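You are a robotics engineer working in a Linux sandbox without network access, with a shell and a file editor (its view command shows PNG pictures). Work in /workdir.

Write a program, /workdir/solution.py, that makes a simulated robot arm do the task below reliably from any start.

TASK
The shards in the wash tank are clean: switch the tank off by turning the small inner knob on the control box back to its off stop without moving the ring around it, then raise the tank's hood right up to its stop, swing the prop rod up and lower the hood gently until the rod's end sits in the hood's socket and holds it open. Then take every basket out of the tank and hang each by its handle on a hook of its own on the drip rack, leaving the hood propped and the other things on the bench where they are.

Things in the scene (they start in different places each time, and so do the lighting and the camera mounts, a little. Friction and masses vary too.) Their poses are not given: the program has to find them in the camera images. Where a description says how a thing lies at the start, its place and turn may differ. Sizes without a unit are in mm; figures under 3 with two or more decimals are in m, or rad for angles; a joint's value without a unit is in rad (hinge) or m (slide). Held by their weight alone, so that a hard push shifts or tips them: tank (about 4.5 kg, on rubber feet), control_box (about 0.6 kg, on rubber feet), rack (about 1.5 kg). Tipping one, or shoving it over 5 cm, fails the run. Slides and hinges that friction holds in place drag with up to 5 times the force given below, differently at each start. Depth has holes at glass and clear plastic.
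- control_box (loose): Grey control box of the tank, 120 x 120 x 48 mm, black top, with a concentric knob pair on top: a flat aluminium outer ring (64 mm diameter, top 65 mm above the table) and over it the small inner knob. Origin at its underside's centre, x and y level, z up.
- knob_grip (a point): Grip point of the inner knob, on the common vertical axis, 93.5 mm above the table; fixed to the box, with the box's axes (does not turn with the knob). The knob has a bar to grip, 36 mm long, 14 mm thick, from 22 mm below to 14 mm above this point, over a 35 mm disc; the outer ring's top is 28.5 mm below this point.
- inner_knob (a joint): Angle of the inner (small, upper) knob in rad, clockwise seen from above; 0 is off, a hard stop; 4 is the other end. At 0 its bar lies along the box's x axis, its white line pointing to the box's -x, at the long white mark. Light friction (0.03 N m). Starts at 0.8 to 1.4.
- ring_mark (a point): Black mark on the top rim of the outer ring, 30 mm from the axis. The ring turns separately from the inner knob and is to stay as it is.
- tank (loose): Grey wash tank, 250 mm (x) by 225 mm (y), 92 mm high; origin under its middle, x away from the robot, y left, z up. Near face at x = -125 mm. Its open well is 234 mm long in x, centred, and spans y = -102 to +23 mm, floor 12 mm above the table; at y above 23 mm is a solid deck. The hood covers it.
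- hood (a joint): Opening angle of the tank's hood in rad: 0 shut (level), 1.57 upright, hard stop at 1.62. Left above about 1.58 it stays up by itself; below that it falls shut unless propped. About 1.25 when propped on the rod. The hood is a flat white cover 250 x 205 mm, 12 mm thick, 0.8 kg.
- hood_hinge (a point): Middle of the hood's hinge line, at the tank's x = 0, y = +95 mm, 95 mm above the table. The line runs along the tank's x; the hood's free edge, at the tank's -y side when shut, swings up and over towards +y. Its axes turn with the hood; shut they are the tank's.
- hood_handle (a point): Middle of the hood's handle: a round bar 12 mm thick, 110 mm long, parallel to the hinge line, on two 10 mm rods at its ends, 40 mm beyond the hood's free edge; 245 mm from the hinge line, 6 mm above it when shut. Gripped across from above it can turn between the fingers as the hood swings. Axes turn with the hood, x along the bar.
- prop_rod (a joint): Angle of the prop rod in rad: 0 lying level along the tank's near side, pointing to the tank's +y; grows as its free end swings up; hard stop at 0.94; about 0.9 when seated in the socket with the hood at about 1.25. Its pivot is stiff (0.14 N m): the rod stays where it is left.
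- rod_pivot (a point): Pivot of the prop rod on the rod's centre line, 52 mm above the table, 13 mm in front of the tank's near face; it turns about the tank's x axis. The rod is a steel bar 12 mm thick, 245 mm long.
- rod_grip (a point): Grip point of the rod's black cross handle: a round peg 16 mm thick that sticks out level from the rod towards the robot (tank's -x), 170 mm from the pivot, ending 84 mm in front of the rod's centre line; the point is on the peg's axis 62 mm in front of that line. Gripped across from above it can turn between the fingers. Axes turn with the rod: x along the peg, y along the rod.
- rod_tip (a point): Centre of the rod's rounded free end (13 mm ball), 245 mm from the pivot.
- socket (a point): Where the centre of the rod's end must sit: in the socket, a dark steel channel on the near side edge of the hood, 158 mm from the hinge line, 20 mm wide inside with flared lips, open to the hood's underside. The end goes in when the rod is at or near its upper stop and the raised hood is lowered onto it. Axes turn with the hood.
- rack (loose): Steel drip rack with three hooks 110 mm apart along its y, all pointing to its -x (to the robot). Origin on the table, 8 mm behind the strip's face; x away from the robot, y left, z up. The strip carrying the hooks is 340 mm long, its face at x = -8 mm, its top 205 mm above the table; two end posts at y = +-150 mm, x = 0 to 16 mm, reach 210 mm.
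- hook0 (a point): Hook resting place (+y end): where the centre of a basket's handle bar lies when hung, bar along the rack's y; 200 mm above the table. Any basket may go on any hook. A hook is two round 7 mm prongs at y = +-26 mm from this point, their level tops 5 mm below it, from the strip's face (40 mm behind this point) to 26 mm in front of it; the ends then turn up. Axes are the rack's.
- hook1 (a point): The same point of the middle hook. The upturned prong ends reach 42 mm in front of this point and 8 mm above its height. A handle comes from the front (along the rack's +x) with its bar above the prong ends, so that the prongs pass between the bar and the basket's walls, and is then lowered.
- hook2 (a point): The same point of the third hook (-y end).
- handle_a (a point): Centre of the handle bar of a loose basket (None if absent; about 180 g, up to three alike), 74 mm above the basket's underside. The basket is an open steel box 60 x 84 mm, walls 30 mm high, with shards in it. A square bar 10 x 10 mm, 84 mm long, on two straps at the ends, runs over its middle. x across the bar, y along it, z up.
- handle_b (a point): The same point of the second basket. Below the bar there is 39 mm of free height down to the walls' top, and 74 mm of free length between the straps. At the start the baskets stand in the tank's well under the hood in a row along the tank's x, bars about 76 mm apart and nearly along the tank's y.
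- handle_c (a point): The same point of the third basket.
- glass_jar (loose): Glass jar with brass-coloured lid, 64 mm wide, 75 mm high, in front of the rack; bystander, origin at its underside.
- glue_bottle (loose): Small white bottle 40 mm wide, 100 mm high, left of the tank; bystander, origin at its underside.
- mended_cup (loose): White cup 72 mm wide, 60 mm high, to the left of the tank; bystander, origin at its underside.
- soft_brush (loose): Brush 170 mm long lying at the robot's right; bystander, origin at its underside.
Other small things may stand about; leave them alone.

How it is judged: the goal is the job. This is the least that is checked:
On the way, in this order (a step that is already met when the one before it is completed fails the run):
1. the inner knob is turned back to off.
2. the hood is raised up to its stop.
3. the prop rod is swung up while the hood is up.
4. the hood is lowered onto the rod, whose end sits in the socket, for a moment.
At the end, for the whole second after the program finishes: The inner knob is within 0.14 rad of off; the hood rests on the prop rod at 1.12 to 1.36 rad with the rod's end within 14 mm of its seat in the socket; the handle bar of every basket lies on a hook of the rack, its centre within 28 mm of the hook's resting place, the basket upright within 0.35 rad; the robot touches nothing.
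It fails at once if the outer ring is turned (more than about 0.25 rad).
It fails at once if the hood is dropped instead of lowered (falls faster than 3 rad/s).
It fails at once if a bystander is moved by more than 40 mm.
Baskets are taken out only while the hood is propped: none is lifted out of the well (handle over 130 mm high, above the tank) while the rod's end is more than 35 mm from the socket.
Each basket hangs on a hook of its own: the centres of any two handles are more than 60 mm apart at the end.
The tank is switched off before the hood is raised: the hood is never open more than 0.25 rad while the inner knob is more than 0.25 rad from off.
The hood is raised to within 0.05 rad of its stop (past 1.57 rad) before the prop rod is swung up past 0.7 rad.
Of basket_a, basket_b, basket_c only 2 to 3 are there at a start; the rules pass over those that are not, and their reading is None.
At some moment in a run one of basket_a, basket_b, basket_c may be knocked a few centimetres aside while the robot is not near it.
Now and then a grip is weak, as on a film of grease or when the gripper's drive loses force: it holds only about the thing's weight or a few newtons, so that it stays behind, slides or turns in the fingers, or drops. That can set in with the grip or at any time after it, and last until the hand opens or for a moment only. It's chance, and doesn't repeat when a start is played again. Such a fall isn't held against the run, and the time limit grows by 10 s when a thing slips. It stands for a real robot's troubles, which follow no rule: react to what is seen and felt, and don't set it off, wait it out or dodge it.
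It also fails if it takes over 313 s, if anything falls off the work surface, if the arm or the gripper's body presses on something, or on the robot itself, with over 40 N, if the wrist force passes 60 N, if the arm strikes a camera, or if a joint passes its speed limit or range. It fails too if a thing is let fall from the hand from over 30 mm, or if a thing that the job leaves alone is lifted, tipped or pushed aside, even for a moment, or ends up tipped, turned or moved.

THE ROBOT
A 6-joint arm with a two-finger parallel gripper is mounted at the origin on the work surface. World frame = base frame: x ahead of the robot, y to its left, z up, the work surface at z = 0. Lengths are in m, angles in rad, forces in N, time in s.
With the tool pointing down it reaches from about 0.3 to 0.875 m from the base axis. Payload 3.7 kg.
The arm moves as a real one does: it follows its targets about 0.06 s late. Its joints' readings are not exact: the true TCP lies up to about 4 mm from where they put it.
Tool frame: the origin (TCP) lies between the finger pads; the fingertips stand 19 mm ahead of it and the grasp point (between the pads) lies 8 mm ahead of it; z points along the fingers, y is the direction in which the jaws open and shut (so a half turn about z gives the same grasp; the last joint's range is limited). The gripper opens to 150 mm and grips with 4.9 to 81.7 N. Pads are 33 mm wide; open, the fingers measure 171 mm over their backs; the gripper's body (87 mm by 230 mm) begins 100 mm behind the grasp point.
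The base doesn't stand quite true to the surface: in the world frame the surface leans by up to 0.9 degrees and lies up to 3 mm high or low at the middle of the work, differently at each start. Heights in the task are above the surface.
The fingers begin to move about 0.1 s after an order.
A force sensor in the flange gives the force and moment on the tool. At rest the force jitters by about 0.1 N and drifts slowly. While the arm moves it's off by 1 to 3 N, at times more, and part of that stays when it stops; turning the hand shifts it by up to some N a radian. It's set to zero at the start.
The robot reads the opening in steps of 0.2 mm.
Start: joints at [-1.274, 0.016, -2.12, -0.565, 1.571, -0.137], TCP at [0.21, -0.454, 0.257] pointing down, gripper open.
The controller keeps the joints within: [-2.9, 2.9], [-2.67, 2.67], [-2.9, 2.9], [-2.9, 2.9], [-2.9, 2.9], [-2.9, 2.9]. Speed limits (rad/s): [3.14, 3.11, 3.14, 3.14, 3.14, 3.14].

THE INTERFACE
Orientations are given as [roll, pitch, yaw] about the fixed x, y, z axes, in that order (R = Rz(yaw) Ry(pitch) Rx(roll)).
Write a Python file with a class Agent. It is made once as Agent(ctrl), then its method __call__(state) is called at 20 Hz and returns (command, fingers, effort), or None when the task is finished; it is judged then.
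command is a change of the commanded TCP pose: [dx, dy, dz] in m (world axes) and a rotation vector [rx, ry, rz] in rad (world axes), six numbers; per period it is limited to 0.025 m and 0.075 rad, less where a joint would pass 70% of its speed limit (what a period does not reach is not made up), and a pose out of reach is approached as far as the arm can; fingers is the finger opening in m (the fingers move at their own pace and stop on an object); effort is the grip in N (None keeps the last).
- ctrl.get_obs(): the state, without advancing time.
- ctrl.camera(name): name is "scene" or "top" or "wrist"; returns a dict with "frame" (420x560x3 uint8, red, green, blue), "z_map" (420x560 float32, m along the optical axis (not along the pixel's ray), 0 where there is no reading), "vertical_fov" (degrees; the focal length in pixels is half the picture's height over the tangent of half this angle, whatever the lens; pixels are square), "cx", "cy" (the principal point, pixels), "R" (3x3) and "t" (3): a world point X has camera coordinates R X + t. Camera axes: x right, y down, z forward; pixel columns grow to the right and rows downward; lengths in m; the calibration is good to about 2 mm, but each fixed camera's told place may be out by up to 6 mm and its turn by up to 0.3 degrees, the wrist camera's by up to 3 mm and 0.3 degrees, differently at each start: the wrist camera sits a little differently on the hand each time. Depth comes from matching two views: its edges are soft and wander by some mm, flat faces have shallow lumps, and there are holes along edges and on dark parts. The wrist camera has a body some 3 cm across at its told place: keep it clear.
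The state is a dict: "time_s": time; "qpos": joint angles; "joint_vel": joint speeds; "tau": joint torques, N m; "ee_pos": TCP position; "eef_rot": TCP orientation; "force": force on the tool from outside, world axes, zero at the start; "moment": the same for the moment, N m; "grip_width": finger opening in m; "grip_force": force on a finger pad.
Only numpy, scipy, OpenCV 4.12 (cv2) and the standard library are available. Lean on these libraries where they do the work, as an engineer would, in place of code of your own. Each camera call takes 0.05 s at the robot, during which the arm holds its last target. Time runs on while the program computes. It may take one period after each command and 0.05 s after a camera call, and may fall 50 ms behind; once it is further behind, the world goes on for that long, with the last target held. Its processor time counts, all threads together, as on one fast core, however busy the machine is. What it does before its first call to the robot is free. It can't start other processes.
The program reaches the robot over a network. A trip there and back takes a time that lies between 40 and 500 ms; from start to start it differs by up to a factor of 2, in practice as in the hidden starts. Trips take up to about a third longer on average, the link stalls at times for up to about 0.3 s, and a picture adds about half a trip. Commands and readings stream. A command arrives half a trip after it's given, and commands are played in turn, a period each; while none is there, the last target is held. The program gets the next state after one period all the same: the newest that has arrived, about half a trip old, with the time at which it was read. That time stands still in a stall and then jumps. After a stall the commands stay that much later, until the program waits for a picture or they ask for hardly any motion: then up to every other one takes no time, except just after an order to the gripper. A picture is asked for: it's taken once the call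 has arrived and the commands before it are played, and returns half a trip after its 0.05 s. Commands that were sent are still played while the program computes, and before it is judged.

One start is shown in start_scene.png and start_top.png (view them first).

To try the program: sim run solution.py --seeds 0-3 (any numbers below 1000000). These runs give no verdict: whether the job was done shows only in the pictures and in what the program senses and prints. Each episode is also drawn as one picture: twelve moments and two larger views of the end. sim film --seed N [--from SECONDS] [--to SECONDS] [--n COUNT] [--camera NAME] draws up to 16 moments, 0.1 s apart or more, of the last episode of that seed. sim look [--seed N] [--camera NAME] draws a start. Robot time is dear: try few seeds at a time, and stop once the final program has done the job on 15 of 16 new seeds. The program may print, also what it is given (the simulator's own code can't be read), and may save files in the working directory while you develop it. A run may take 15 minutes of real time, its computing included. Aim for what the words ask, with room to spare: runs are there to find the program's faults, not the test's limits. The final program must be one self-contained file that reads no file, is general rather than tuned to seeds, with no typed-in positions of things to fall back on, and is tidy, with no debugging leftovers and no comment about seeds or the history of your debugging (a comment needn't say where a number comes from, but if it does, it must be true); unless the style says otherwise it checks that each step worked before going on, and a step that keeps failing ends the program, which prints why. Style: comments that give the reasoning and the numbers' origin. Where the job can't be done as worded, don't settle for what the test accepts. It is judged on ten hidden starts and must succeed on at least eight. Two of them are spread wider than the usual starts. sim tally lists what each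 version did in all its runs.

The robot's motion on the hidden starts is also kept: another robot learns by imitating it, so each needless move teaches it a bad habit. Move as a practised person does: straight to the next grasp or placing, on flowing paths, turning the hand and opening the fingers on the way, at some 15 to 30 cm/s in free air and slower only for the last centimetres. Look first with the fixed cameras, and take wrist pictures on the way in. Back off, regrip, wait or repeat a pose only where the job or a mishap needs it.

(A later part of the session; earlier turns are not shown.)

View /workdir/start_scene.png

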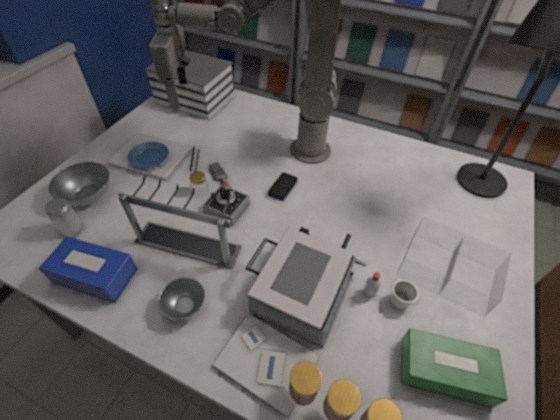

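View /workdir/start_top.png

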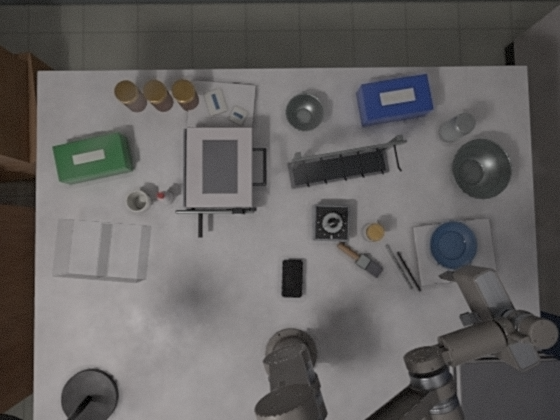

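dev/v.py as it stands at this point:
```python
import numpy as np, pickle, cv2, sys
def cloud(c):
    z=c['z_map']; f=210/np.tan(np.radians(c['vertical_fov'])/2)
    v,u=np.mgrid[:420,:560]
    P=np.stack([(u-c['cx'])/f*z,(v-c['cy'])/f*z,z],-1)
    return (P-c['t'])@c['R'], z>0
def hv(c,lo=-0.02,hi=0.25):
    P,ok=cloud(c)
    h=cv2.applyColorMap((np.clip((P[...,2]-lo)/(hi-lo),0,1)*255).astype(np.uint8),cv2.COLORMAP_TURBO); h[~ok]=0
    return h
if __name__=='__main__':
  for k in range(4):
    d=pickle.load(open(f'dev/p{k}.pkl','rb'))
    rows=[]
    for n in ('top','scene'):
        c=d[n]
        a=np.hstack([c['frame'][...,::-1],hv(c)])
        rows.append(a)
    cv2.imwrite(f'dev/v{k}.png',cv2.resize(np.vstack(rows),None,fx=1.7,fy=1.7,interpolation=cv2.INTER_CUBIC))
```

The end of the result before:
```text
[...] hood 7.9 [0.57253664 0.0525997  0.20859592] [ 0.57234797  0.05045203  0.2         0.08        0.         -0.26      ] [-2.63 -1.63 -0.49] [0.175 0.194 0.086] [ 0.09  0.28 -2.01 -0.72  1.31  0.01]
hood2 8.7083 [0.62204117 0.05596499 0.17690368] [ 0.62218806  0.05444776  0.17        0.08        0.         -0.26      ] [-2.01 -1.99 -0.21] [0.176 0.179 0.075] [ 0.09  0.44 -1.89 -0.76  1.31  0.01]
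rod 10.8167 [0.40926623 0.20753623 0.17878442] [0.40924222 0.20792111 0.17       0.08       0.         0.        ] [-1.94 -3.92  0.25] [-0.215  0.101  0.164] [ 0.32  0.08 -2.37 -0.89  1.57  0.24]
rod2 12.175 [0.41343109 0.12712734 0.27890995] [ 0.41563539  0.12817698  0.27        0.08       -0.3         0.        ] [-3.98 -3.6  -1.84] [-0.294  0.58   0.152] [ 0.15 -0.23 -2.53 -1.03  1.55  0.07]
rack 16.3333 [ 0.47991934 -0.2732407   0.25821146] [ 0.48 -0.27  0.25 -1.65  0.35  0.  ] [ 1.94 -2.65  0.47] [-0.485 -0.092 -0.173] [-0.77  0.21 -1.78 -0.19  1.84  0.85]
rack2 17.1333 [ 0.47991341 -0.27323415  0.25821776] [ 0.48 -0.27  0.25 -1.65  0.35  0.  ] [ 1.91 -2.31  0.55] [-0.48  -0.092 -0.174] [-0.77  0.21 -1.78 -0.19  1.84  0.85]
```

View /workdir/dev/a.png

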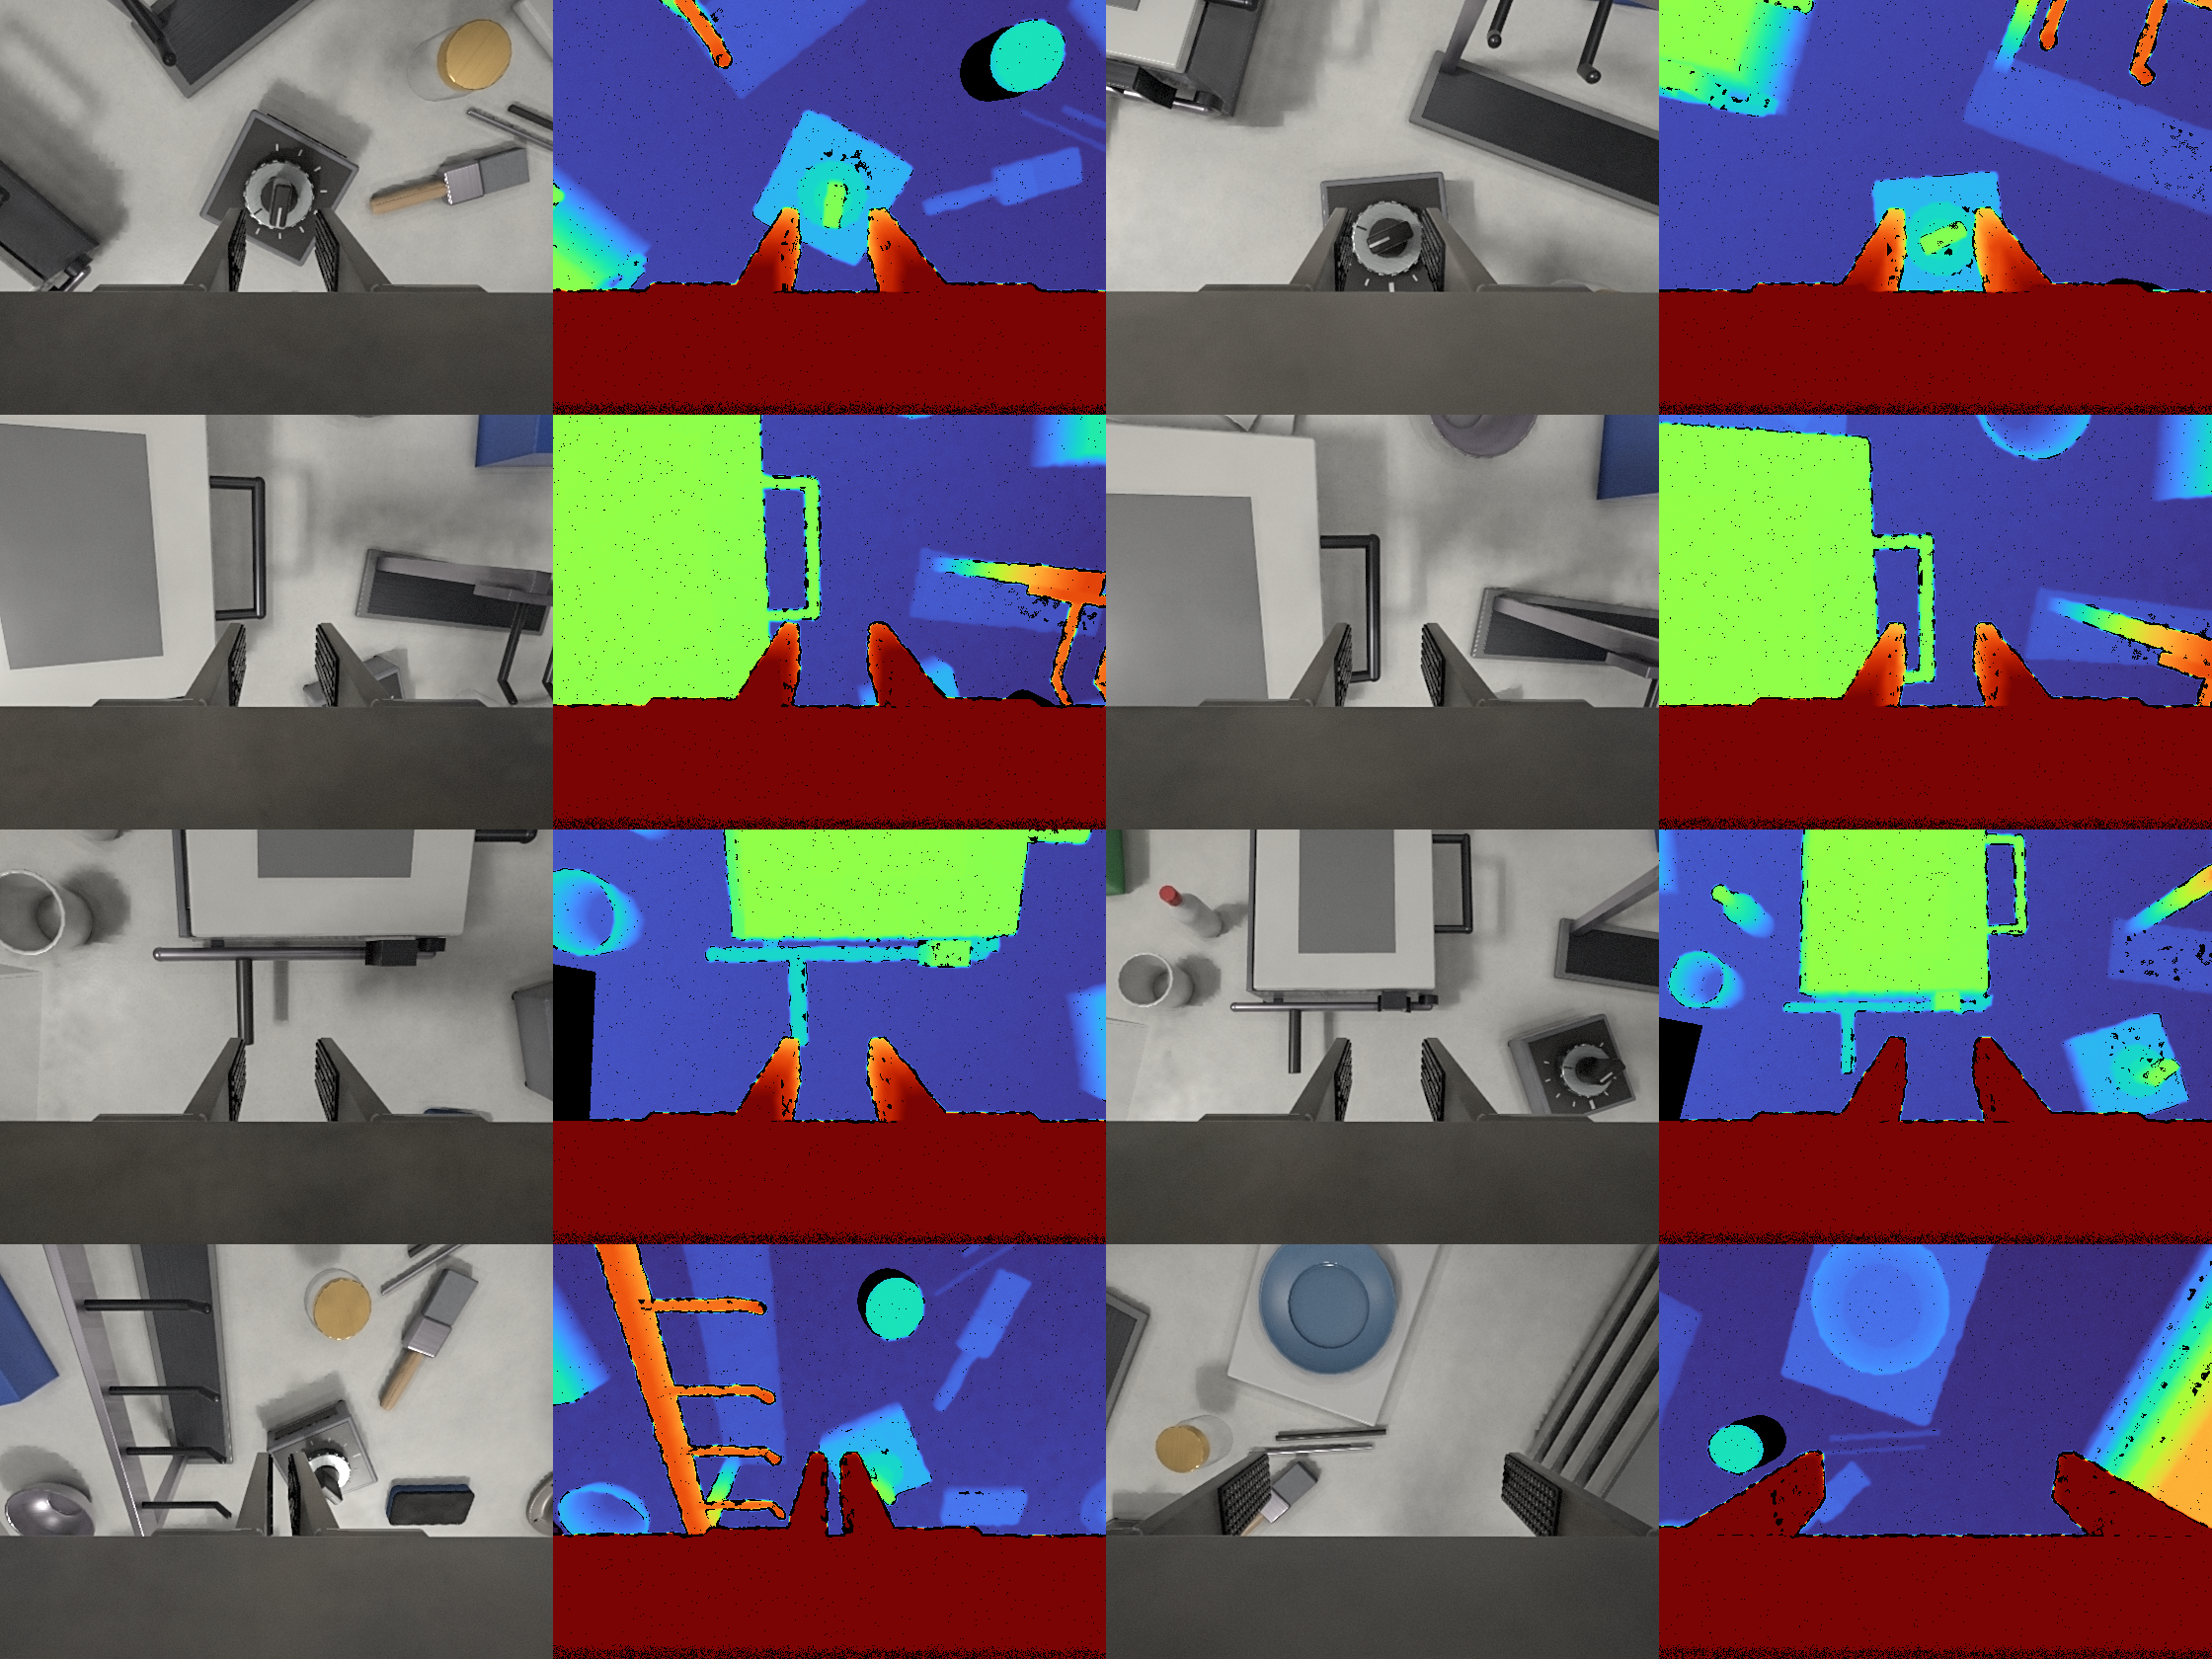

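```bash
cd /workdir; cat > dev/m.py <<'E'
import pickle,cv2,numpy as np,sys
sys.path.insert(0,'dev')
from v import cloud
from scipy.spatial.transform import Rotation as Rot
log,p=pickle.load(open('dev/e0.pkl','rb'))
def tool(c,st):
    P,ok=cloud(c); R=Rot.from_euler('xyz',st['eef_rot']).as_matrix()
    return (P-st['ee_pos'])@R,ok
for k in ('start','box','rack','rack2','hood2'):
    c=p[k]; st=c['st']; R=Rot.from_euler('xyz',st['eef_rot']).as_matrix()
    print(k,((-c['R'].T@c['t']-st['ee_pos'])@R).round(5),Rot.from_matrix(c['R']@R).as_euler('xyz').round(5),st['grip_width'])
ims=[pickle.load(open(f'dev/p{k}.pkl','rb'))['wrist'] for k in range(4)]+[p['start']]
rows=[]
for c in ims:
    a=c['frame'][200:330,:,::-1]; rows.append(np.hstack([a[:,:200],a[:,360:]]))
cv2.imwrite('dev/a.png',cv2.resize(np.clip(np.vstack(rows)*1.7,0,255).astype(np.uint8),None,fx=3,fy=3,interpolation=2))
# finger profile
T,ok=tool(p['box'],p['box']['st'])
m=ok&(T[...,2]<.03); m[292:]=False; Q=T[m]
im=np.full((700,1600,3),255,np.uint8)
for q in Q: 
    im[int(np.clip(600+q[2]*4000,0,699)),int(np.clip(400+q[1]*4000,0,799))]=0
    im[int(np.clip(600+q[2]*4000,0,699)),int(np.clip(1200+q[0]*4000,800,1599))]=0
im[::40]=np.minimum(im[::40],(255,200,200)); im[:,::40]=np.minimum(im[:,::40],(255,200,200))
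cv2.imwrite('dev/b.png',im)
for c in ims:
    T,ok=tool(c,p['start']['st'])
    m=np.zeros_like(ok); m[330:390,100:460]=1; m&=ok
    print('body x',np.median(T[m][:,0]).round(4),'z',np.percentile(T[m][:,2],[1,50,99]).round(4))
E
python3 dev/m.py
```

View /workdir/dev/a.png

View /workdir/dev/b.png

```text
start [ 0.06975 -0.00503 -0.18723] [ 7.7000e-04  2.1930e-01 -1.5715e+00] 0.149947
box [ 0.06973 -0.00461 -0.18728] [ 5.50000e-04  2.19480e-01 -1.57174e+00] 0.044919
rack [ 0.06949 -0.00511 -0.18718] [ 1.38000e-03  2.18870e-01 -1.57049e+00] 0.009982
rack2 [ 0.06975 -0.00505 -0.18721] [ 8.00000e-04  2.19330e-01 -1.57145e+00] 0.009982
hood2 [ 0.06803 -0.00499 -0.18745] [ 8.60000e-04  2.20890e-01 -1.57107e+00] 0.044919
body x 0.024 z [-0.1359 -0.1279 -0.1176]
body x 0.0247 z [-0.137  -0.129  -0.1189]
body x 0.0264 z [-0.1387 -0.131  -0.1212]
body x 0.0252 z [-0.1376 -0.1297 -0.1197]
body x 0.0284 z [-0.1409 -0.1335 -0.1242]
```

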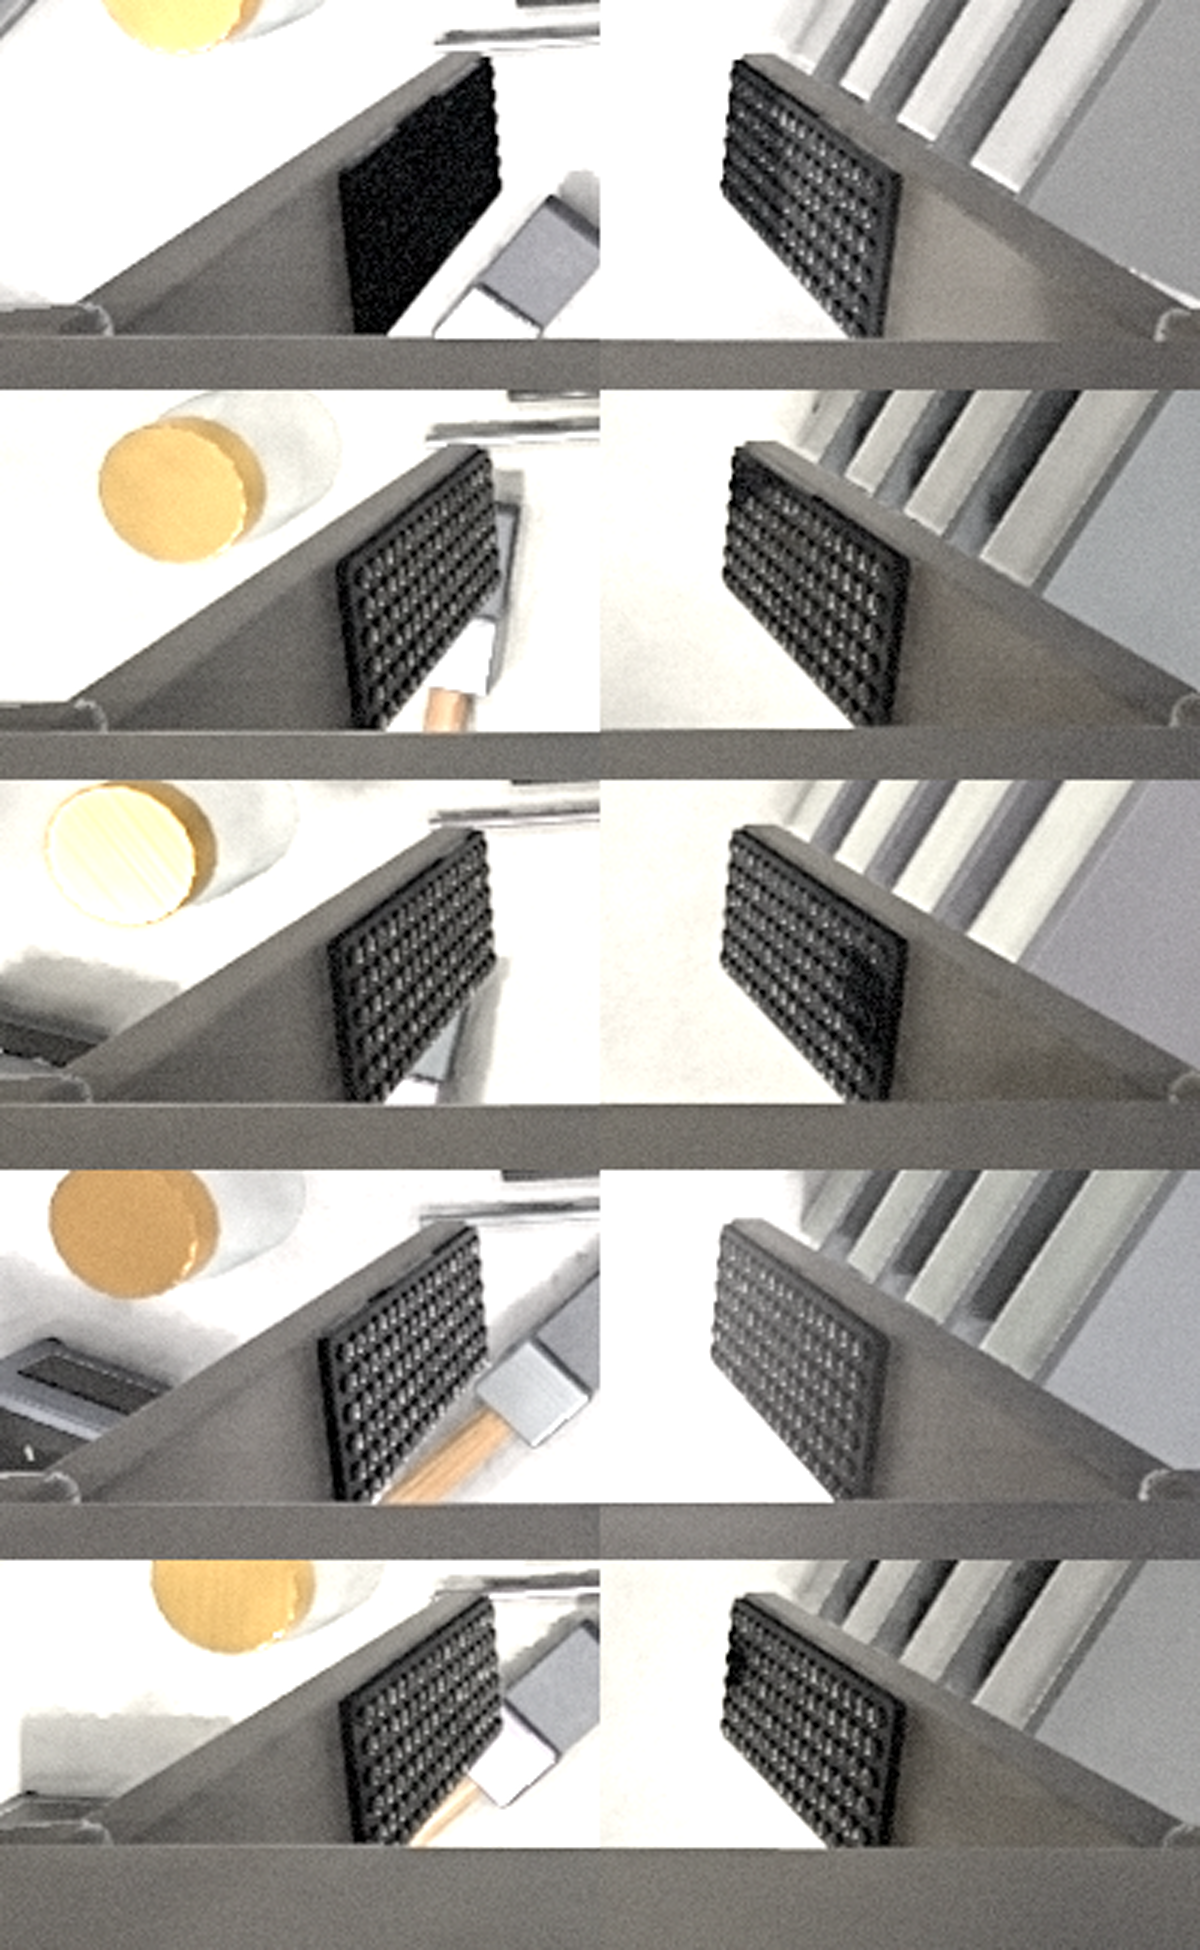

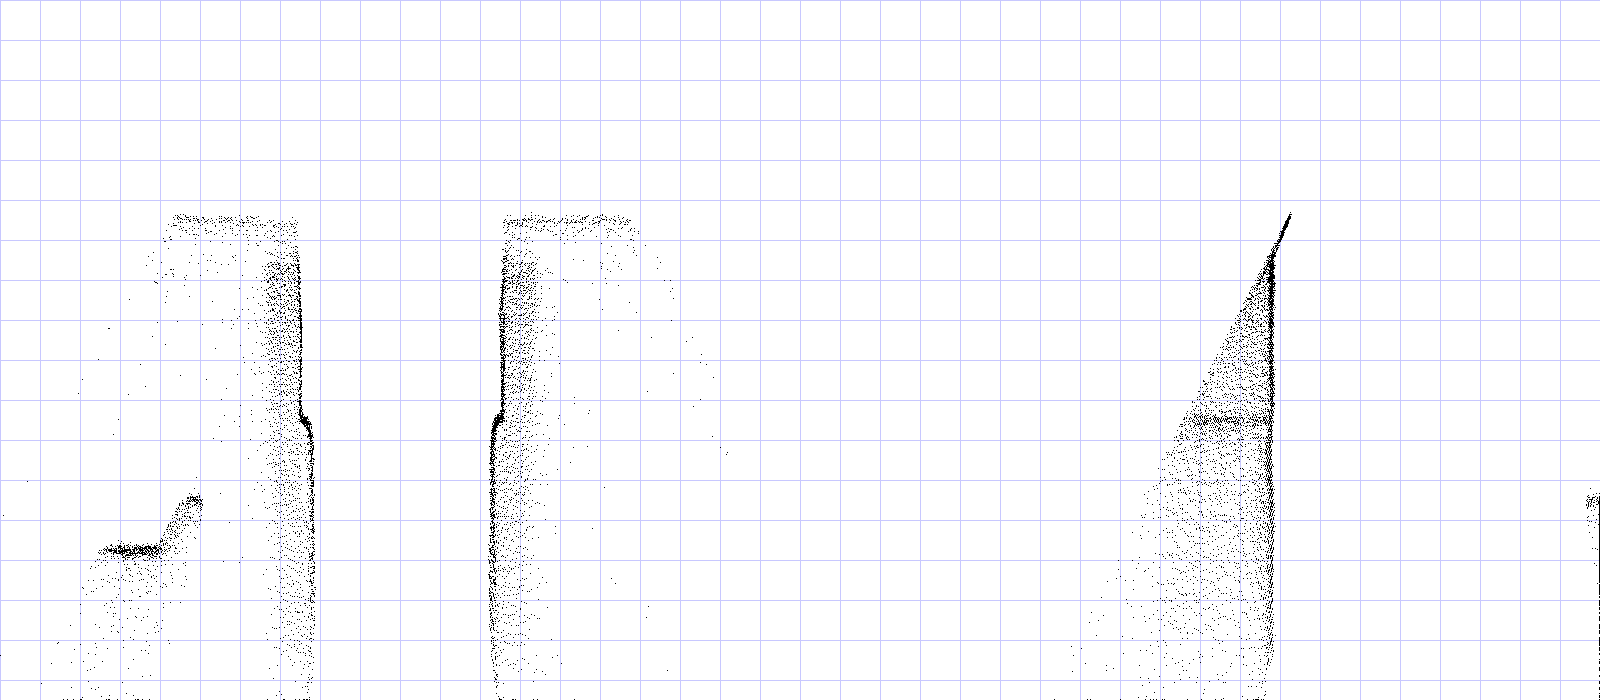

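```bash
cd /workdir; cat > dev/m2.py <<'E'
import pickle,cv2,numpy as np,sys
sys.path.insert(0,'dev')
from v import cloud
log,p=pickle.load(open('dev/e0.pkl','rb'))
from scipy.spatial.transform import Rotation as Rot
Rct=Rot.from_euler('xyz',[8e-4,.2193,-1.5715]).as_matrix(); C=np.array([.06975,-.00503,-.18722])
def tool(c):
    z=c['z_map']; f=210/np.tan(np.radians(c['vertical_fov'])/2); v,u=np.mgrid[:420,:560]
    P=np.stack([(u-c['cx'])/f*z,(v-c['cy'])/f*z,z],-1); return P@Rct+C,z>0
ims=[(pickle.load(open(f'dev/p{k}.pkl','rb'))['wrist'],.15) for k in range(4)]+[(p[k],p[k]['st']['grip_width']) for k in ('start','box','box2','hood','rod','rack')]
for c,w in ims:
    T,ok=tool(c); Q=T[ok]; o=[]
    for s in (-1,1):
        y=s*Q[:,1]-w/2
        m=(abs(y)<.006)&(abs(Q[:,0])<.011)&(Q[:,2]>-.035)&(Q[:,2]<.005); fy=np.median(y[m])
        m=(y-fy>.003)&(y-fy<.008)&(abs(Q[:,0]-.0165)<.006)&(Q[:,2]>-.075)&(Q[:,2]<-.01); fx=np.median(Q[m,0])
        m=(y-fy>.0008)&(y-fy<.002)&(Q[:,0]<fx-.005)&(Q[:,0]>-.01)&(abs(Q[:,2]+.045)<.008); fz=np.median(Q[m,2])
        o+=[fx,fy*s,fz]
    m=np.zeros_like(ok); m[330:390,100:460]=1; m&=ok
    g=cv2.GaussianBlur(c['frame'].mean(2),(0,0),1); r=280+np.argmin(np.diff(g[280:330,265:295].mean(1)))+.5
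    f=210/np.tan(np.radians(c['vertical_fov'])/2); d=np.array([0,(r-c['cy'])/f,1])@Rct; bx=np.median(T[m][:,0]); 
    print(np.round(np.array(o)*1000,1),'body',round(bx*1000,1),r,(C+d*(bx-C[0])/d[0]).round(4))
# ortho views
def ortho(c,o,a,z,xr,yr,s=.0005):
    X,Y=np.meshgrid(np.arange(xr[1],xr[0],-s),np.arange(yr[1],yr[0],-s),indexing='ij')
    W=np.stack([o[0]+np.cos(a)*X-np.sin(a)*Y,o[1]+np.sin(a)*X+np.cos(a)*Y,0*X+z],-1)@c['R'].T+c['t']
    f=210/np.tan(np.radians(c['vertical_fov'])/2)
    im=cv2.remap(c['frame'][...,::-1],(W[...,0]/W[...,2]*f+c['cx']).astype('f4'),(W[...,1]/W[...,2]*f+c['cy']).astype('f4'),2)
    im=np.clip(im*1.4,0,255).astype(np.uint8)
    for x in np.arange(-.3,.3,.05):
        i=int(round((xr[1]-x)/s)); j=int(round((yr[1]-x)/s))
        if 0<=i<im.shape[0]: im[i,::3]=(0,0,255) if abs(x)>1e-6 else (0,255,0)
        if 0<=j<im.shape[1]: im[::3,j]=(0,0,255) if abs(x)>1e-6 else (0,255,0)
    return im
for k in ('box','hood','hood2','rod','rod2','rack'):
    P,ok=cloud(p[k]); Q=P[:285][ok[:285]]
    for h in (0,.107):
        m=abs(Q[:,2]-h)<.012
        if m.sum()<5000: continue
        A=np.c_[Q[:,0]-.55,Q[:,1],np.ones(len(Q))]
        for t in (.006,.003,.002,.002): w=np.linalg.lstsq(A[m],Q[m,2],rcond=None)[0]; m=abs(A@w-Q[:,2])<t
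        print(k,h,(w[:2]*57.3).round(2),round(w[2]*1000,1))
o=(.616,.2);a=.075
cv2.imwrite('dev/a.png',np.vstack([np.hstack([ortho(p[k],o,a,.107,(-.25,.15),(-.2,.17)) for k in ('hood','hood2','rod2')]),np.hstack([ortho(p[k],o,a,z,(-.25,-.05),(-.2,.17)) for k,z in (('rod',.107),('rod',.052),('rod2',.052))])]))
E
python3 dev/m2.py
```

View /workdir/dev/a.png

```text
[ 13.5  -0.6 -44.8  13.2   0.4 -45.9] body 24.0 312.5 [ 0.024  -0.005  -0.1103]
[ 13.9  -0.1 -47.1  14.2   0.2 -46.1] body 24.7 313.5 [ 0.0247 -0.005  -0.112 ]
[ 15.7  -1.1 -46.9  15.7  -0.3 -46.9] body 26.4 307.5 [ 0.0264 -0.005  -0.1121]
[ 14.4  -2.8 -46.4  14.7  -2.7 -46.3] body 25.2 310.5 [ 0.0252 -0.005  -0.1115]
[ 18.   -0.3 -45.2  17.5   0.2 -44.7] body 28.4 295.5 [ 0.0284 -0.005  -0.1098]
[ 17.7   0.2 -44.1  17.9   0.4 -44.8] body 28.4 295.5 [ 0.0284 -0.005  -0.1098]
[ 18.    0.1 -44.   17.7   0.2 -44.8] body 28.4 297.5 [ 0.0284 -0.005  -0.1108]
[ 18.   -0.  -44.3  17.8   0.2 -45. ] body 28.4 295.5 [ 0.0284 -0.005  -0.1098]
[ 17.9   0.1 -44.2  17.7   0.1 -44.8] body 28.4 295.5 [ 0.0284 -0.005  -0.1098]
[ 18.   -0.5 -45.1  18.   -0.2 -44.6] body 28.4 295.5 [ 0.0284 -0.005  -0.1098]
box 0 [0.12 0.7 ] -1.9
hood 0 [0.22 0.77] -1.7
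hood 0.107 [0.26 1.22] 104.8
hood2 0 [0.22 0.76] -1.7
hood2 0.107 [-0.04  1.24] 105.3
rod 0 [0.12 0.81] -2.0
rod 0.107 [0.82 0.89] 105.5
rod2 0 [0.12 0.87] -1.9
rod2 0.107 [0.3  0.91] 105.6
rack 0 [0.01 0.72] -2.0
```

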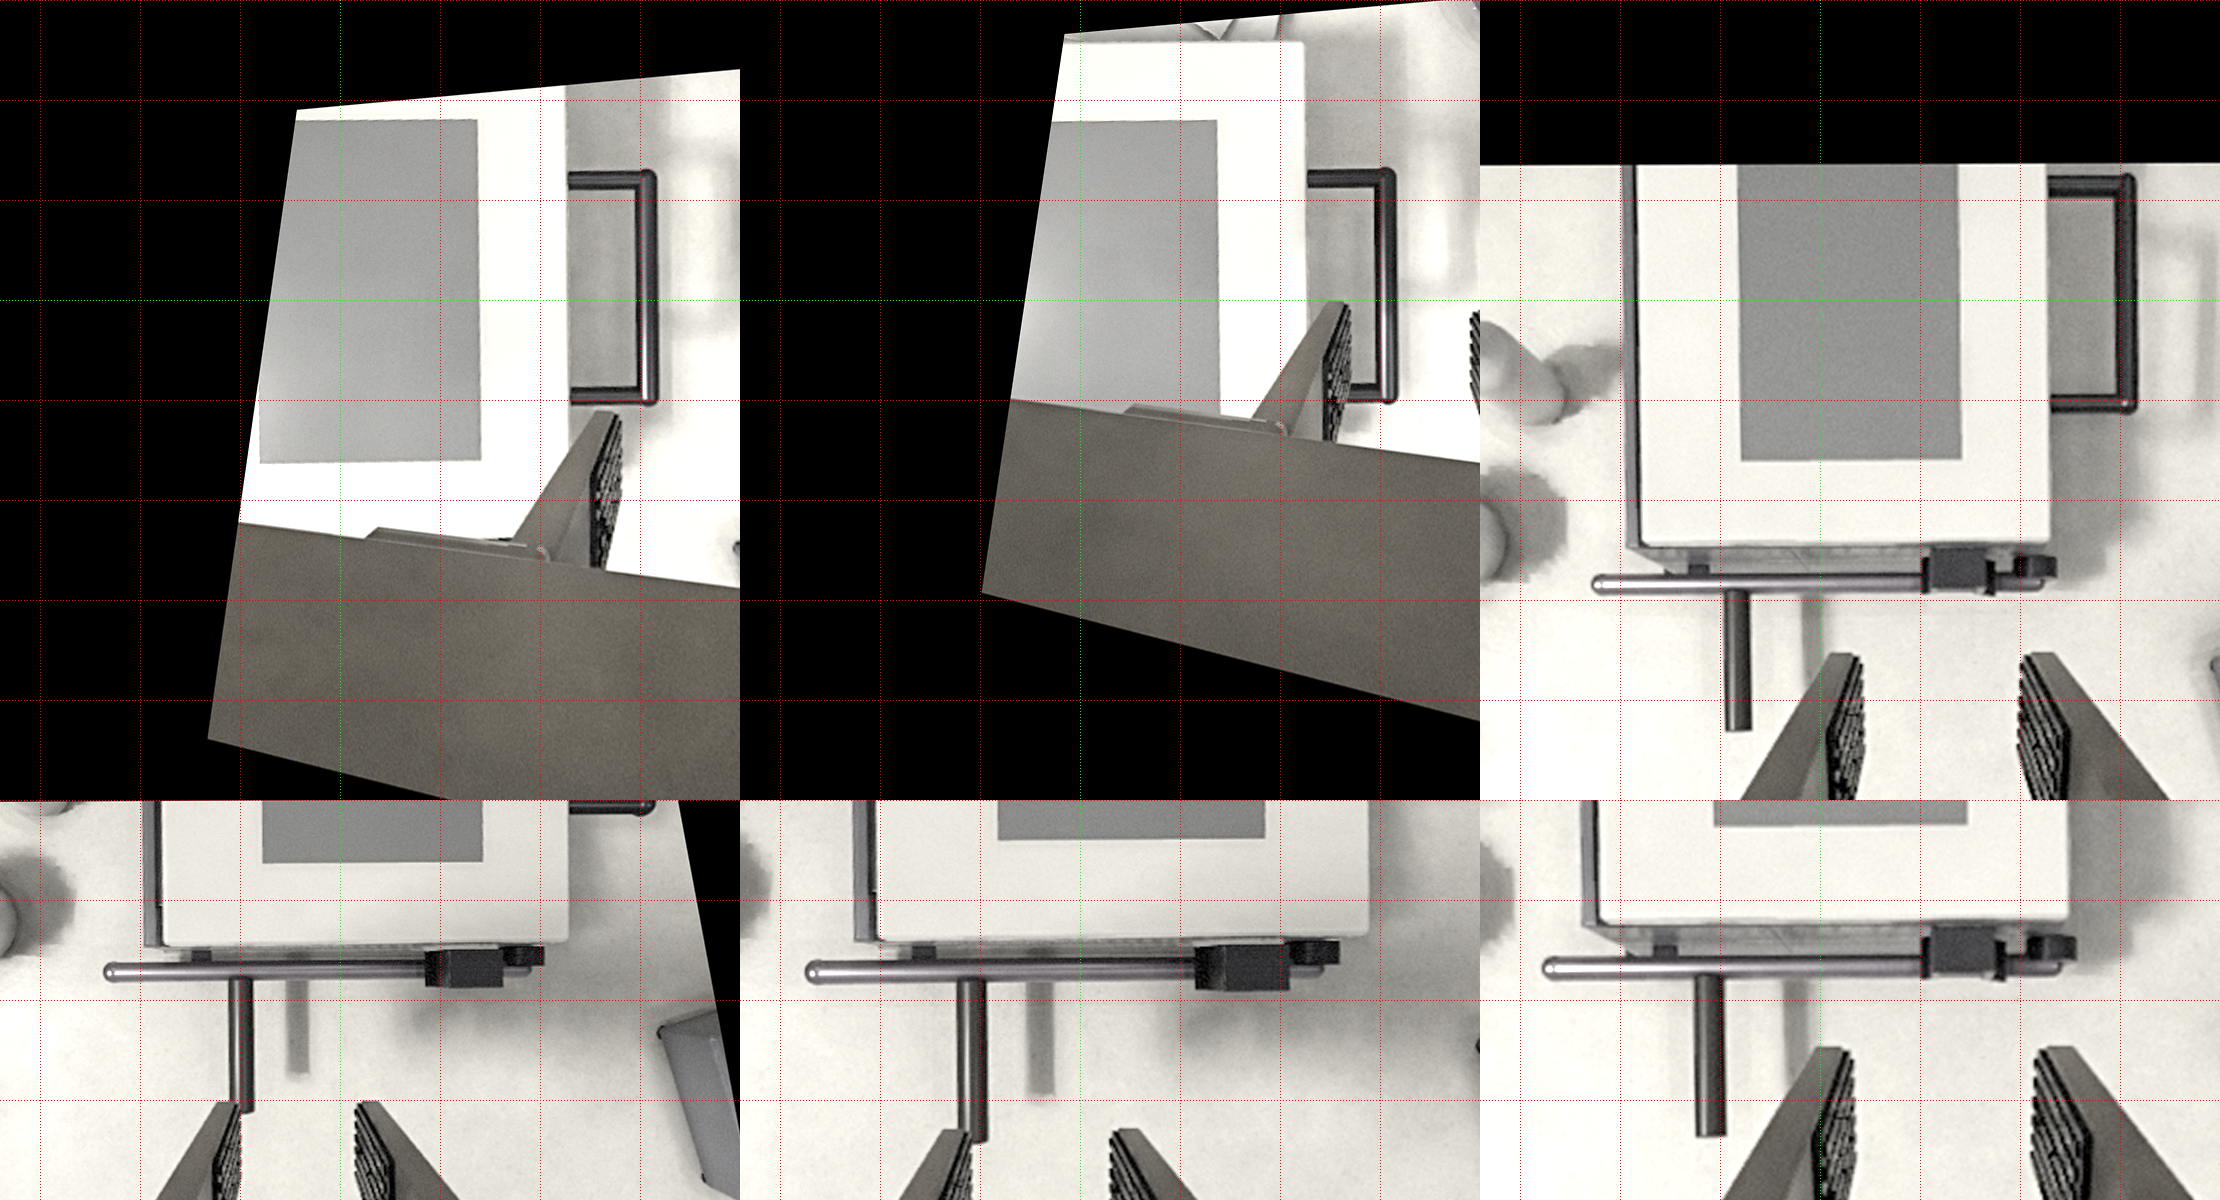

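```bash
cd /workdir; cat > dev/kin.py <<'E'
import pickle,numpy as np
from scipy.spatial.transform import Rotation as Rot
from scipy.optimize import least_squares
def fk(q,P,sg,pts=False):
    ax=[np.array(a,float)*s for a,s in zip(([0,0,1],[0,1,0],[0,1,0],[0,1,0],[0,0,1],[0,1,0]),sg)]
    off=[[0,0,0],[P[0],0,P[1]],[P[2],0,P[3]],[P[4],P[5],P[6]],[P[7],0,P[8]],[0,P[9],0]]
    R=Rot.identity(len(q)); p=np.zeros((len(q),3)); L=[]
    for i in range(6):
        p=p+R.apply(off[i]); L.append(p); R=R*Rot.from_rotvec(q[:,i:i+1]*ax[i])
    return (p,R,L) if pts else (p,R)
if __name__=='__main__':
    log,_=pickle.load(open('dev/e0.pkl','rb')); log=log[::4]
    q=np.array([l[0]['qpos'] for l in log]); X=np.array([l[0]['ee_pos'] for l in log]); RR=Rot.from_euler('xyz',[l[0]['eef_rot'] for l in log])
    import itertools
    for sg in itertools.product([1],*[[1,-1]]*5):
        _,R=fk(q,np.zeros(10),sg); D=R.inv()*RR; e=(D*D[0].inv()).magnitude().max()
        if e<.05:
            r=least_squares(lambda P:np.r_[(fk(q,P,sg)[0]-X).ravel(),P*1e-4],np.zeros(10)); print(sg,e,D[0].as_matrix().round(2),r.x.round(4),abs(r.fun).max())
E
python3 dev/kin.py; python3 - <<'E'
import pickle,numpy as np
log,_=pickle.load(open('/workdir/dev/e0.pkl','rb'))
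for i,(s,q,w) in enumerate(log[:130:2]): print(2*i,round(s['time_s'],3),s['ee_pos'].round(4),q[:4].round(4),s['grip_width'],s['force'].round(1),s['moment'].round(2))
E
```

```text
(1, 1, -1, 1, 1, -1) 1.3888885600717775e-15 [[ 0. -1.  0.]
 [-0. -0. -1.]
 [ 1.  0. -0.]] [ 0.      0.2746  0.      0.4156 -0.      0.0682  0.3268 -0.      0.2126
 -0.2578] 4.156099928811277e-05
0 0.0 [ 0.21   -0.4532  0.2568] [ 0.2103 -0.4528  0.2487 -1.1365] 0.149947 [0. 0. 0.] [-0.01 -0.   -0.  ]
2 0.925 [ 0.21   -0.4532  0.2568] [ 0.212  -0.4501  0.248  -1.1329] 0.149947 [-0.  -0.3  0.1] [-0.01  0.    0.01]
4 1.025 [ 0.21   -0.4532  0.2568] [ 0.2154 -0.4449  0.2468 -1.126 ] 0.149947 [ 0.2 -0.1 -0. ] [ 0.01  0.   -0.  ]
6 1.125 [ 0.2104 -0.4526  0.2565] [ 0.2202 -0.4374  0.245  -1.1161] 0.147994 [-0.6 -0.7  0.9] [-0.06  0.03 -0.01]
8 1.225 [ 0.2126 -0.4493  0.2557] [ 0.2264 -0.4278  0.2427 -1.1034] 0.13367199999999999 [-1.2 -0.9  0.5] [-0.08  0.02 -0.02]
10 1.325 [ 0.2167 -0.4432  0.2544] [ 0.2339 -0.4164  0.24   -1.0883] 0.116312 [-0.6 -0.  -0. ] [-0.05  0.03  0.  ]
12 1.425 [ 0.2222 -0.4348  0.2527] [ 0.2423 -0.4033  0.2369 -1.071 ] 0.09873499999999999 [-0.  -1.9  0.2] [-0.07  0.02 -0.  ]
14 1.525 [ 0.229  -0.4244  0.2504] [ 0.2517 -0.3888  0.2334 -1.0518] 0.080941 [-0.1 -1.3 -0.3] [-0.04  0.01 -0.02]
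16 1.625 [ 0.2369 -0.4124  0.2476] [ 0.262  -0.373   0.2297 -1.0309] 0.063364 [ 0.2 -0.3 -0.1] [-0.04  0.01  0.  ]
18 1.725 [ 0.2457 -0.3987  0.2444] [ 0.2728 -0.3563  0.2257 -1.0088] 0.048390999999999997 [-0.3 -1.3  0.5] [-0.02  0.04  0.01]
20 1.825 [ 0.2554 -0.3837  0.2408] [ 0.2842 -0.3387  0.2215 -0.9855] 0.045353 [ 0.1 -1.3 -0.5] [-0.07  0.04  0.01]
22 1.925 [ 0.2657 -0.3677  0.237 ] [ 0.2959 -0.3206  0.2171 -0.9615] 0.045135999999999996 [-0.   0.4  0. ] [ 0.03 -0.01  0.01]
24 2.025 [ 0.2759 -0.3521  0.2334] [ 0.3079 -0.3021  0.2127 -0.937 ] 0.044919 [-0.1 -0.5  1.4] [-0.06  0.08  0.01]
26 2.125 [ 0.2873 -0.3343  0.2292] [ 0.32   -0.2834  0.2083 -0.9123] 0.044919 [ 0.2 -0.4  0.8] [-0.04  0.03  0.01]
28 2.225 [ 0.2991 -0.3159  0.2248] [ 0.3321 -0.2648  0.2038 -0.8877] 0.044919 [-0.3 -0.8  0.8] [-0.02  0.07  0.03]
30 2.325 [ 0.3112 -0.2973  0.2204] [ 0.344  -0.2464  0.1994 -0.8634] 0.044919 [-1.6 -1.8 -0.6] [-0.05  0.03 -0.  ]
32 2.425 [ 0.3233 -0.2786  0.2162] [ 0.3556 -0.2286  0.1952 -0.8397] 0.044919 [-2.  -2.8 -0.8] [-0.03  0.05  0.02]
34 2.525 [ 0.3354 -0.2601  0.2124] [ 0.3667 -0.2114  0.1911 -0.817 ] 0.044919 [-0.9 -1.9 -0.3] [-0.08  0.04  0.02]
36 2.625 [ 0.3472 -0.2418  0.2082] [ 0.3773 -0.1951  0.1872 -0.7954] 0.044919 [-0.4 -0.3  0.7] [-0.04  0.05  0.02]
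38 2.725 [ 0.3587 -0.224   0.2039] [ 0.3871 -0.1799  0.1836 -0.7754] 0.044919 [-1.  -0.3  0.4] [-0.05  0.06  0.05]
40 2.825 [ 0.3697 -0.207   0.1998] [ 0.3961 -0.1661  0.1803 -0.7571] 0.044919 [-0.8 -1.5  0.3] [-0.03  0.05  0.04]
42 2.925 [ 0.3801 -0.1909  0.196 ] [ 0.404  -0.1538  0.1774 -0.7408] 0.044919 [ 0.7 -1.6  0.3] [-0.03  0.03  0.02]
44 3.025 [ 0.3897 -0.176   0.1924] [ 0.4108 -0.1433  0.1748 -0.7269] 0.044919 [-0.6 -1.3  0.1] [-0.04  0.08  0.05]
46 3.125 [ 0.3983 -0.1624  0.1891] [ 0.4164 -0.1347  0.1728 -0.7155] 0.044919 [-0.9 -2.3  0.7] [-0.05  0.05  0.03]
48 3.225 [ 0.4054 -0.1502  0.1857] [ 0.4205 -0.1284  0.1713 -0.7071] 0.044919 [-0.8 -1.5  1.3] [-0.04  0.06  0.02]
50 3.325 [ 0.4119 -0.1402  0.1831] [ 0.4231 -0.1244  0.1703 -0.7018] 0.044919 [-1.9 -1.2  1.2] [-0.05  0.08  0.07]
52 3.425 [ 0.4174 -0.1326  0.1812] [ 0.424 -0.123  0.17  -0.7  ] 0.044919 [-2.2 -1.3 -0.4] [-0.04  0.07  0.06]
54 3.833 [ 0.4241 -0.1234  0.1787] [ 0.424  -0.123   0.1698 -0.6906] 0.044919 [-1.5 -1.5  0. ] [-0.08  0.09  0.05]
56 3.933 [ 0.4241 -0.1234  0.1787] [ 0.424  -0.123   0.1693 -0.6638] 0.044919 [-1.4 -1.6 -0.1] [-0.09  0.09  0.05]
58 4.033 [ 0.4244 -0.1235  0.1789] [ 0.424  -0.123   0.1684 -0.6219] 0.044919 [-1.1 -1.6  0. ] [-0.06  0.09  0.05]
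60 4.133 [ 0.4252 -0.1243  0.1797] [ 0.424  -0.123   0.1673 -0.5671] 0.044919 [-1.7 -0.9 -0.2] [-0.08  0.08  0.05]
62 4.233 [ 0.4248 -0.1243  0.1788] [ 0.424  -0.123   0.166  -0.5017] 0.044919 [-1.4 -1.2  0.3] [-0.05  0.11  0.05]
64 4.333 [ 0.4244 -0.1241  0.1776] [ 0.424  -0.123   0.1646 -0.428 ] 0.044919 [-1.3 -0.8  0.8] [-0.01  0.11  0.07]
66 4.433 [ 0.4243 -0.124   0.1765] [ 0.424 -0.123  0.163 -0.348] 0.044919 [-0.9 -0.8  0.6] [-0.03  0.14  0.06]
68 4.533 [ 0.4242 -0.1235  0.1751] [ 0.424  -0.123   0.1613 -0.2641] 0.044919 [-3.  -1.6  0.2] [-0.03  0.21  0.08]
70 4.633 [ 0.424  -0.1232  0.1736] [ 0.424  -0.123   0.1596 -0.1786] 0.044919 [-1.5 -1.3 -0.5] [-0.04  0.27  0.09]
72 4.733 [ 0.4237 -0.123   0.1719] [ 0.424  -0.123   0.1579 -0.0936] 0.044919 [-2.8 -0.5  0.1] [-0.04  0.31  0.09]
74 4.833 [ 0.4234 -0.123   0.1701] [ 0.424  -0.123   0.1562 -0.0114] 0.044919 [-3.5 -1.8 -0.8] [-0.09  0.38  0.12]
76 4.933 [ 0.4229 -0.123   0.1681] [ 0.424  -0.123   0.1547  0.0658] 0.044919 [-4.3 -1.9 -0.4] [-0.11  0.44  0.15]
78 5.033 [ 0.4227 -0.1231  0.1665] [ 0.424  -0.123   0.1533  0.1356] 0.044919 [-3.3 -1.7 -0.5] [-0.13  0.45  0.15]
80 5.133 [ 0.4224 -0.1233  0.1646] [ 0.424  -0.123   0.1521  0.196 ] 0.044919 [-3.3 -3.3 -0.3] [-0.22  0.53  0.17]
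82 5.233 [ 0.422  -0.1235  0.1628] [ 0.424  -0.123   0.1511  0.2446] 0.044919 [-3.8 -3.8 -0.7] [-0.28  0.57  0.17]
84 5.333 [ 0.4218 -0.1238  0.1612] [ 0.424  -0.123   0.1504  0.2792] 0.044919 [-3.8 -3.9 -1.8] [-0.34  0.57  0.19]
86 5.433 [ 0.4217 -0.1241  0.16  ] [ 0.424  -0.123   0.15    0.2976] 0.044919 [-4.2 -4.8 -1.5] [-0.42  0.6   0.19]
88 5.533 [ 0.4216 -0.1243  0.1591] [ 0.4244 -0.1226  0.1501  0.2995] 0.044919 [-4.  -4.9 -1.8] [-0.44  0.62  0.2 ]
90 5.942 [ 0.4217 -0.1245  0.1584] [ 0.4271 -0.1194  0.151   0.2954] 0.044919 [-4.2 -5.  -1.3] [-0.49  0.62  0.2 ]
92 6.042 [ 0.4216 -0.1244  0.1583] [ 0.4322 -0.1134  0.1528  0.2878] 0.044919 [-3.9 -5.4 -1.4] [-0.47  0.62  0.19]
94 6.142 [ 0.4219 -0.1234  0.1581] [ 0.4394 -0.105   0.1552  0.2771] 0.044919 [-4.8 -5.4 -1.7] [-0.52  0.7   0.2 ]
96 6.242 [ 0.4253 -0.1194  0.1591] [ 0.4484 -0.0945  0.1582  0.2638] 0.044919 [-5.2 -5.3 -2.2] [-0.5   0.64  0.18]
98 6.342 [ 0.4313 -0.1124  0.161 ] [ 0.4587 -0.0824  0.1617  0.2485] 0.044919 [-4.6 -5.6 -1.9] [-0.46  0.65  0.18]
100 6.442 [ 0.4388 -0.1035  0.1634] [ 0.4702 -0.069   0.1656  0.2315] 0.044919 [-4.1 -4.8 -2.1] [-0.42  0.63  0.18]
102 6.542 [ 0.4477 -0.0926  0.1662] [ 0.4824 -0.0547  0.1697  0.2134] 0.044919 [-4.1 -5.1 -2.6] [-0.42  0.62  0.2 ]
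104 6.642 [ 0.4587 -0.0798  0.1699] [ 0.495  -0.04    0.1739  0.1947] 0.044919 [-3.5 -3.9 -0.6] [-0.34  0.56  0.17]
106 6.742 [ 0.4706 -0.0657  0.174 ] [ 0.5077 -0.0252  0.1782  0.1759] 0.044919 [-5.4 -5.5 -0.4] [-0.25  0.55  0.17]
108 6.842 [ 0.4832 -0.0509  0.1784] [ 0.5201 -0.0106  0.1824  0.1574] 0.044919 [-3.5 -4.3 -2.6] [-0.2   0.5   0.15]
110 6.942 [ 0.4962 -0.0357  0.1828] [0.532  0.0033 0.1864 0.1399] 0.044919 [-3.8 -2.5 -2.1] [-0.12  0.45  0.14]
112 7.042 [ 0.5092 -0.0206  0.1875] [0.5429 0.0161 0.1901 0.1236] 0.044919 [-2.7 -2.6 -0.7] [-0.07  0.42  0.14]
114 7.142 [ 0.5221 -0.0058  0.1926] [0.5526 0.0274 0.1934 0.1092] 0.044919 [-4.3 -3.1 -0.9] [-0.03  0.37  0.13]
116 7.242 [0.5341 0.0081 0.1967] [0.5608 0.0369 0.1961 0.0972] 0.044919 [-3.3 -2.9 -0.2] [0.02 0.33 0.13]
118 7.342 [0.5451 0.0208 0.2003] [0.567  0.0442 0.1982 0.088 ] 0.044919 [-3.7 -2.2  0.1] [0.07 0.27 0.11]
120 7.442 [0.5547 0.032  0.2034] [0.571  0.0488 0.1995 0.0821] 0.044919 [-2.9 -2.5  0.2] [0.11 0.28 0.11]
122 7.542 [0.5627 0.0411 0.2059] [0.5723 0.0505 0.2    0.08  ] 0.044919 [-3.4 -2.3  0. ] [0.16 0.22 0.1 ]
124 7.95 [0.5724 0.0526 0.2085] [0.5775 0.0509 0.1969 0.08  ] 0.044919 [-2.7 -1.8 -0.6] [0.18 0.18 0.09]
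126 8.05 [0.5722 0.0525 0.2083] [0.5899 0.0519 0.1894 0.08  ] 0.044919 [-2.5 -1.8 -0.6] [0.17 0.17 0.07]
128 8.15 [0.5725 0.0523 0.2078] [0.6046 0.053  0.1806 0.08  ] 0.044919 [-3.5 -2.1  0.4] [0.17 0.28 0.05]
```

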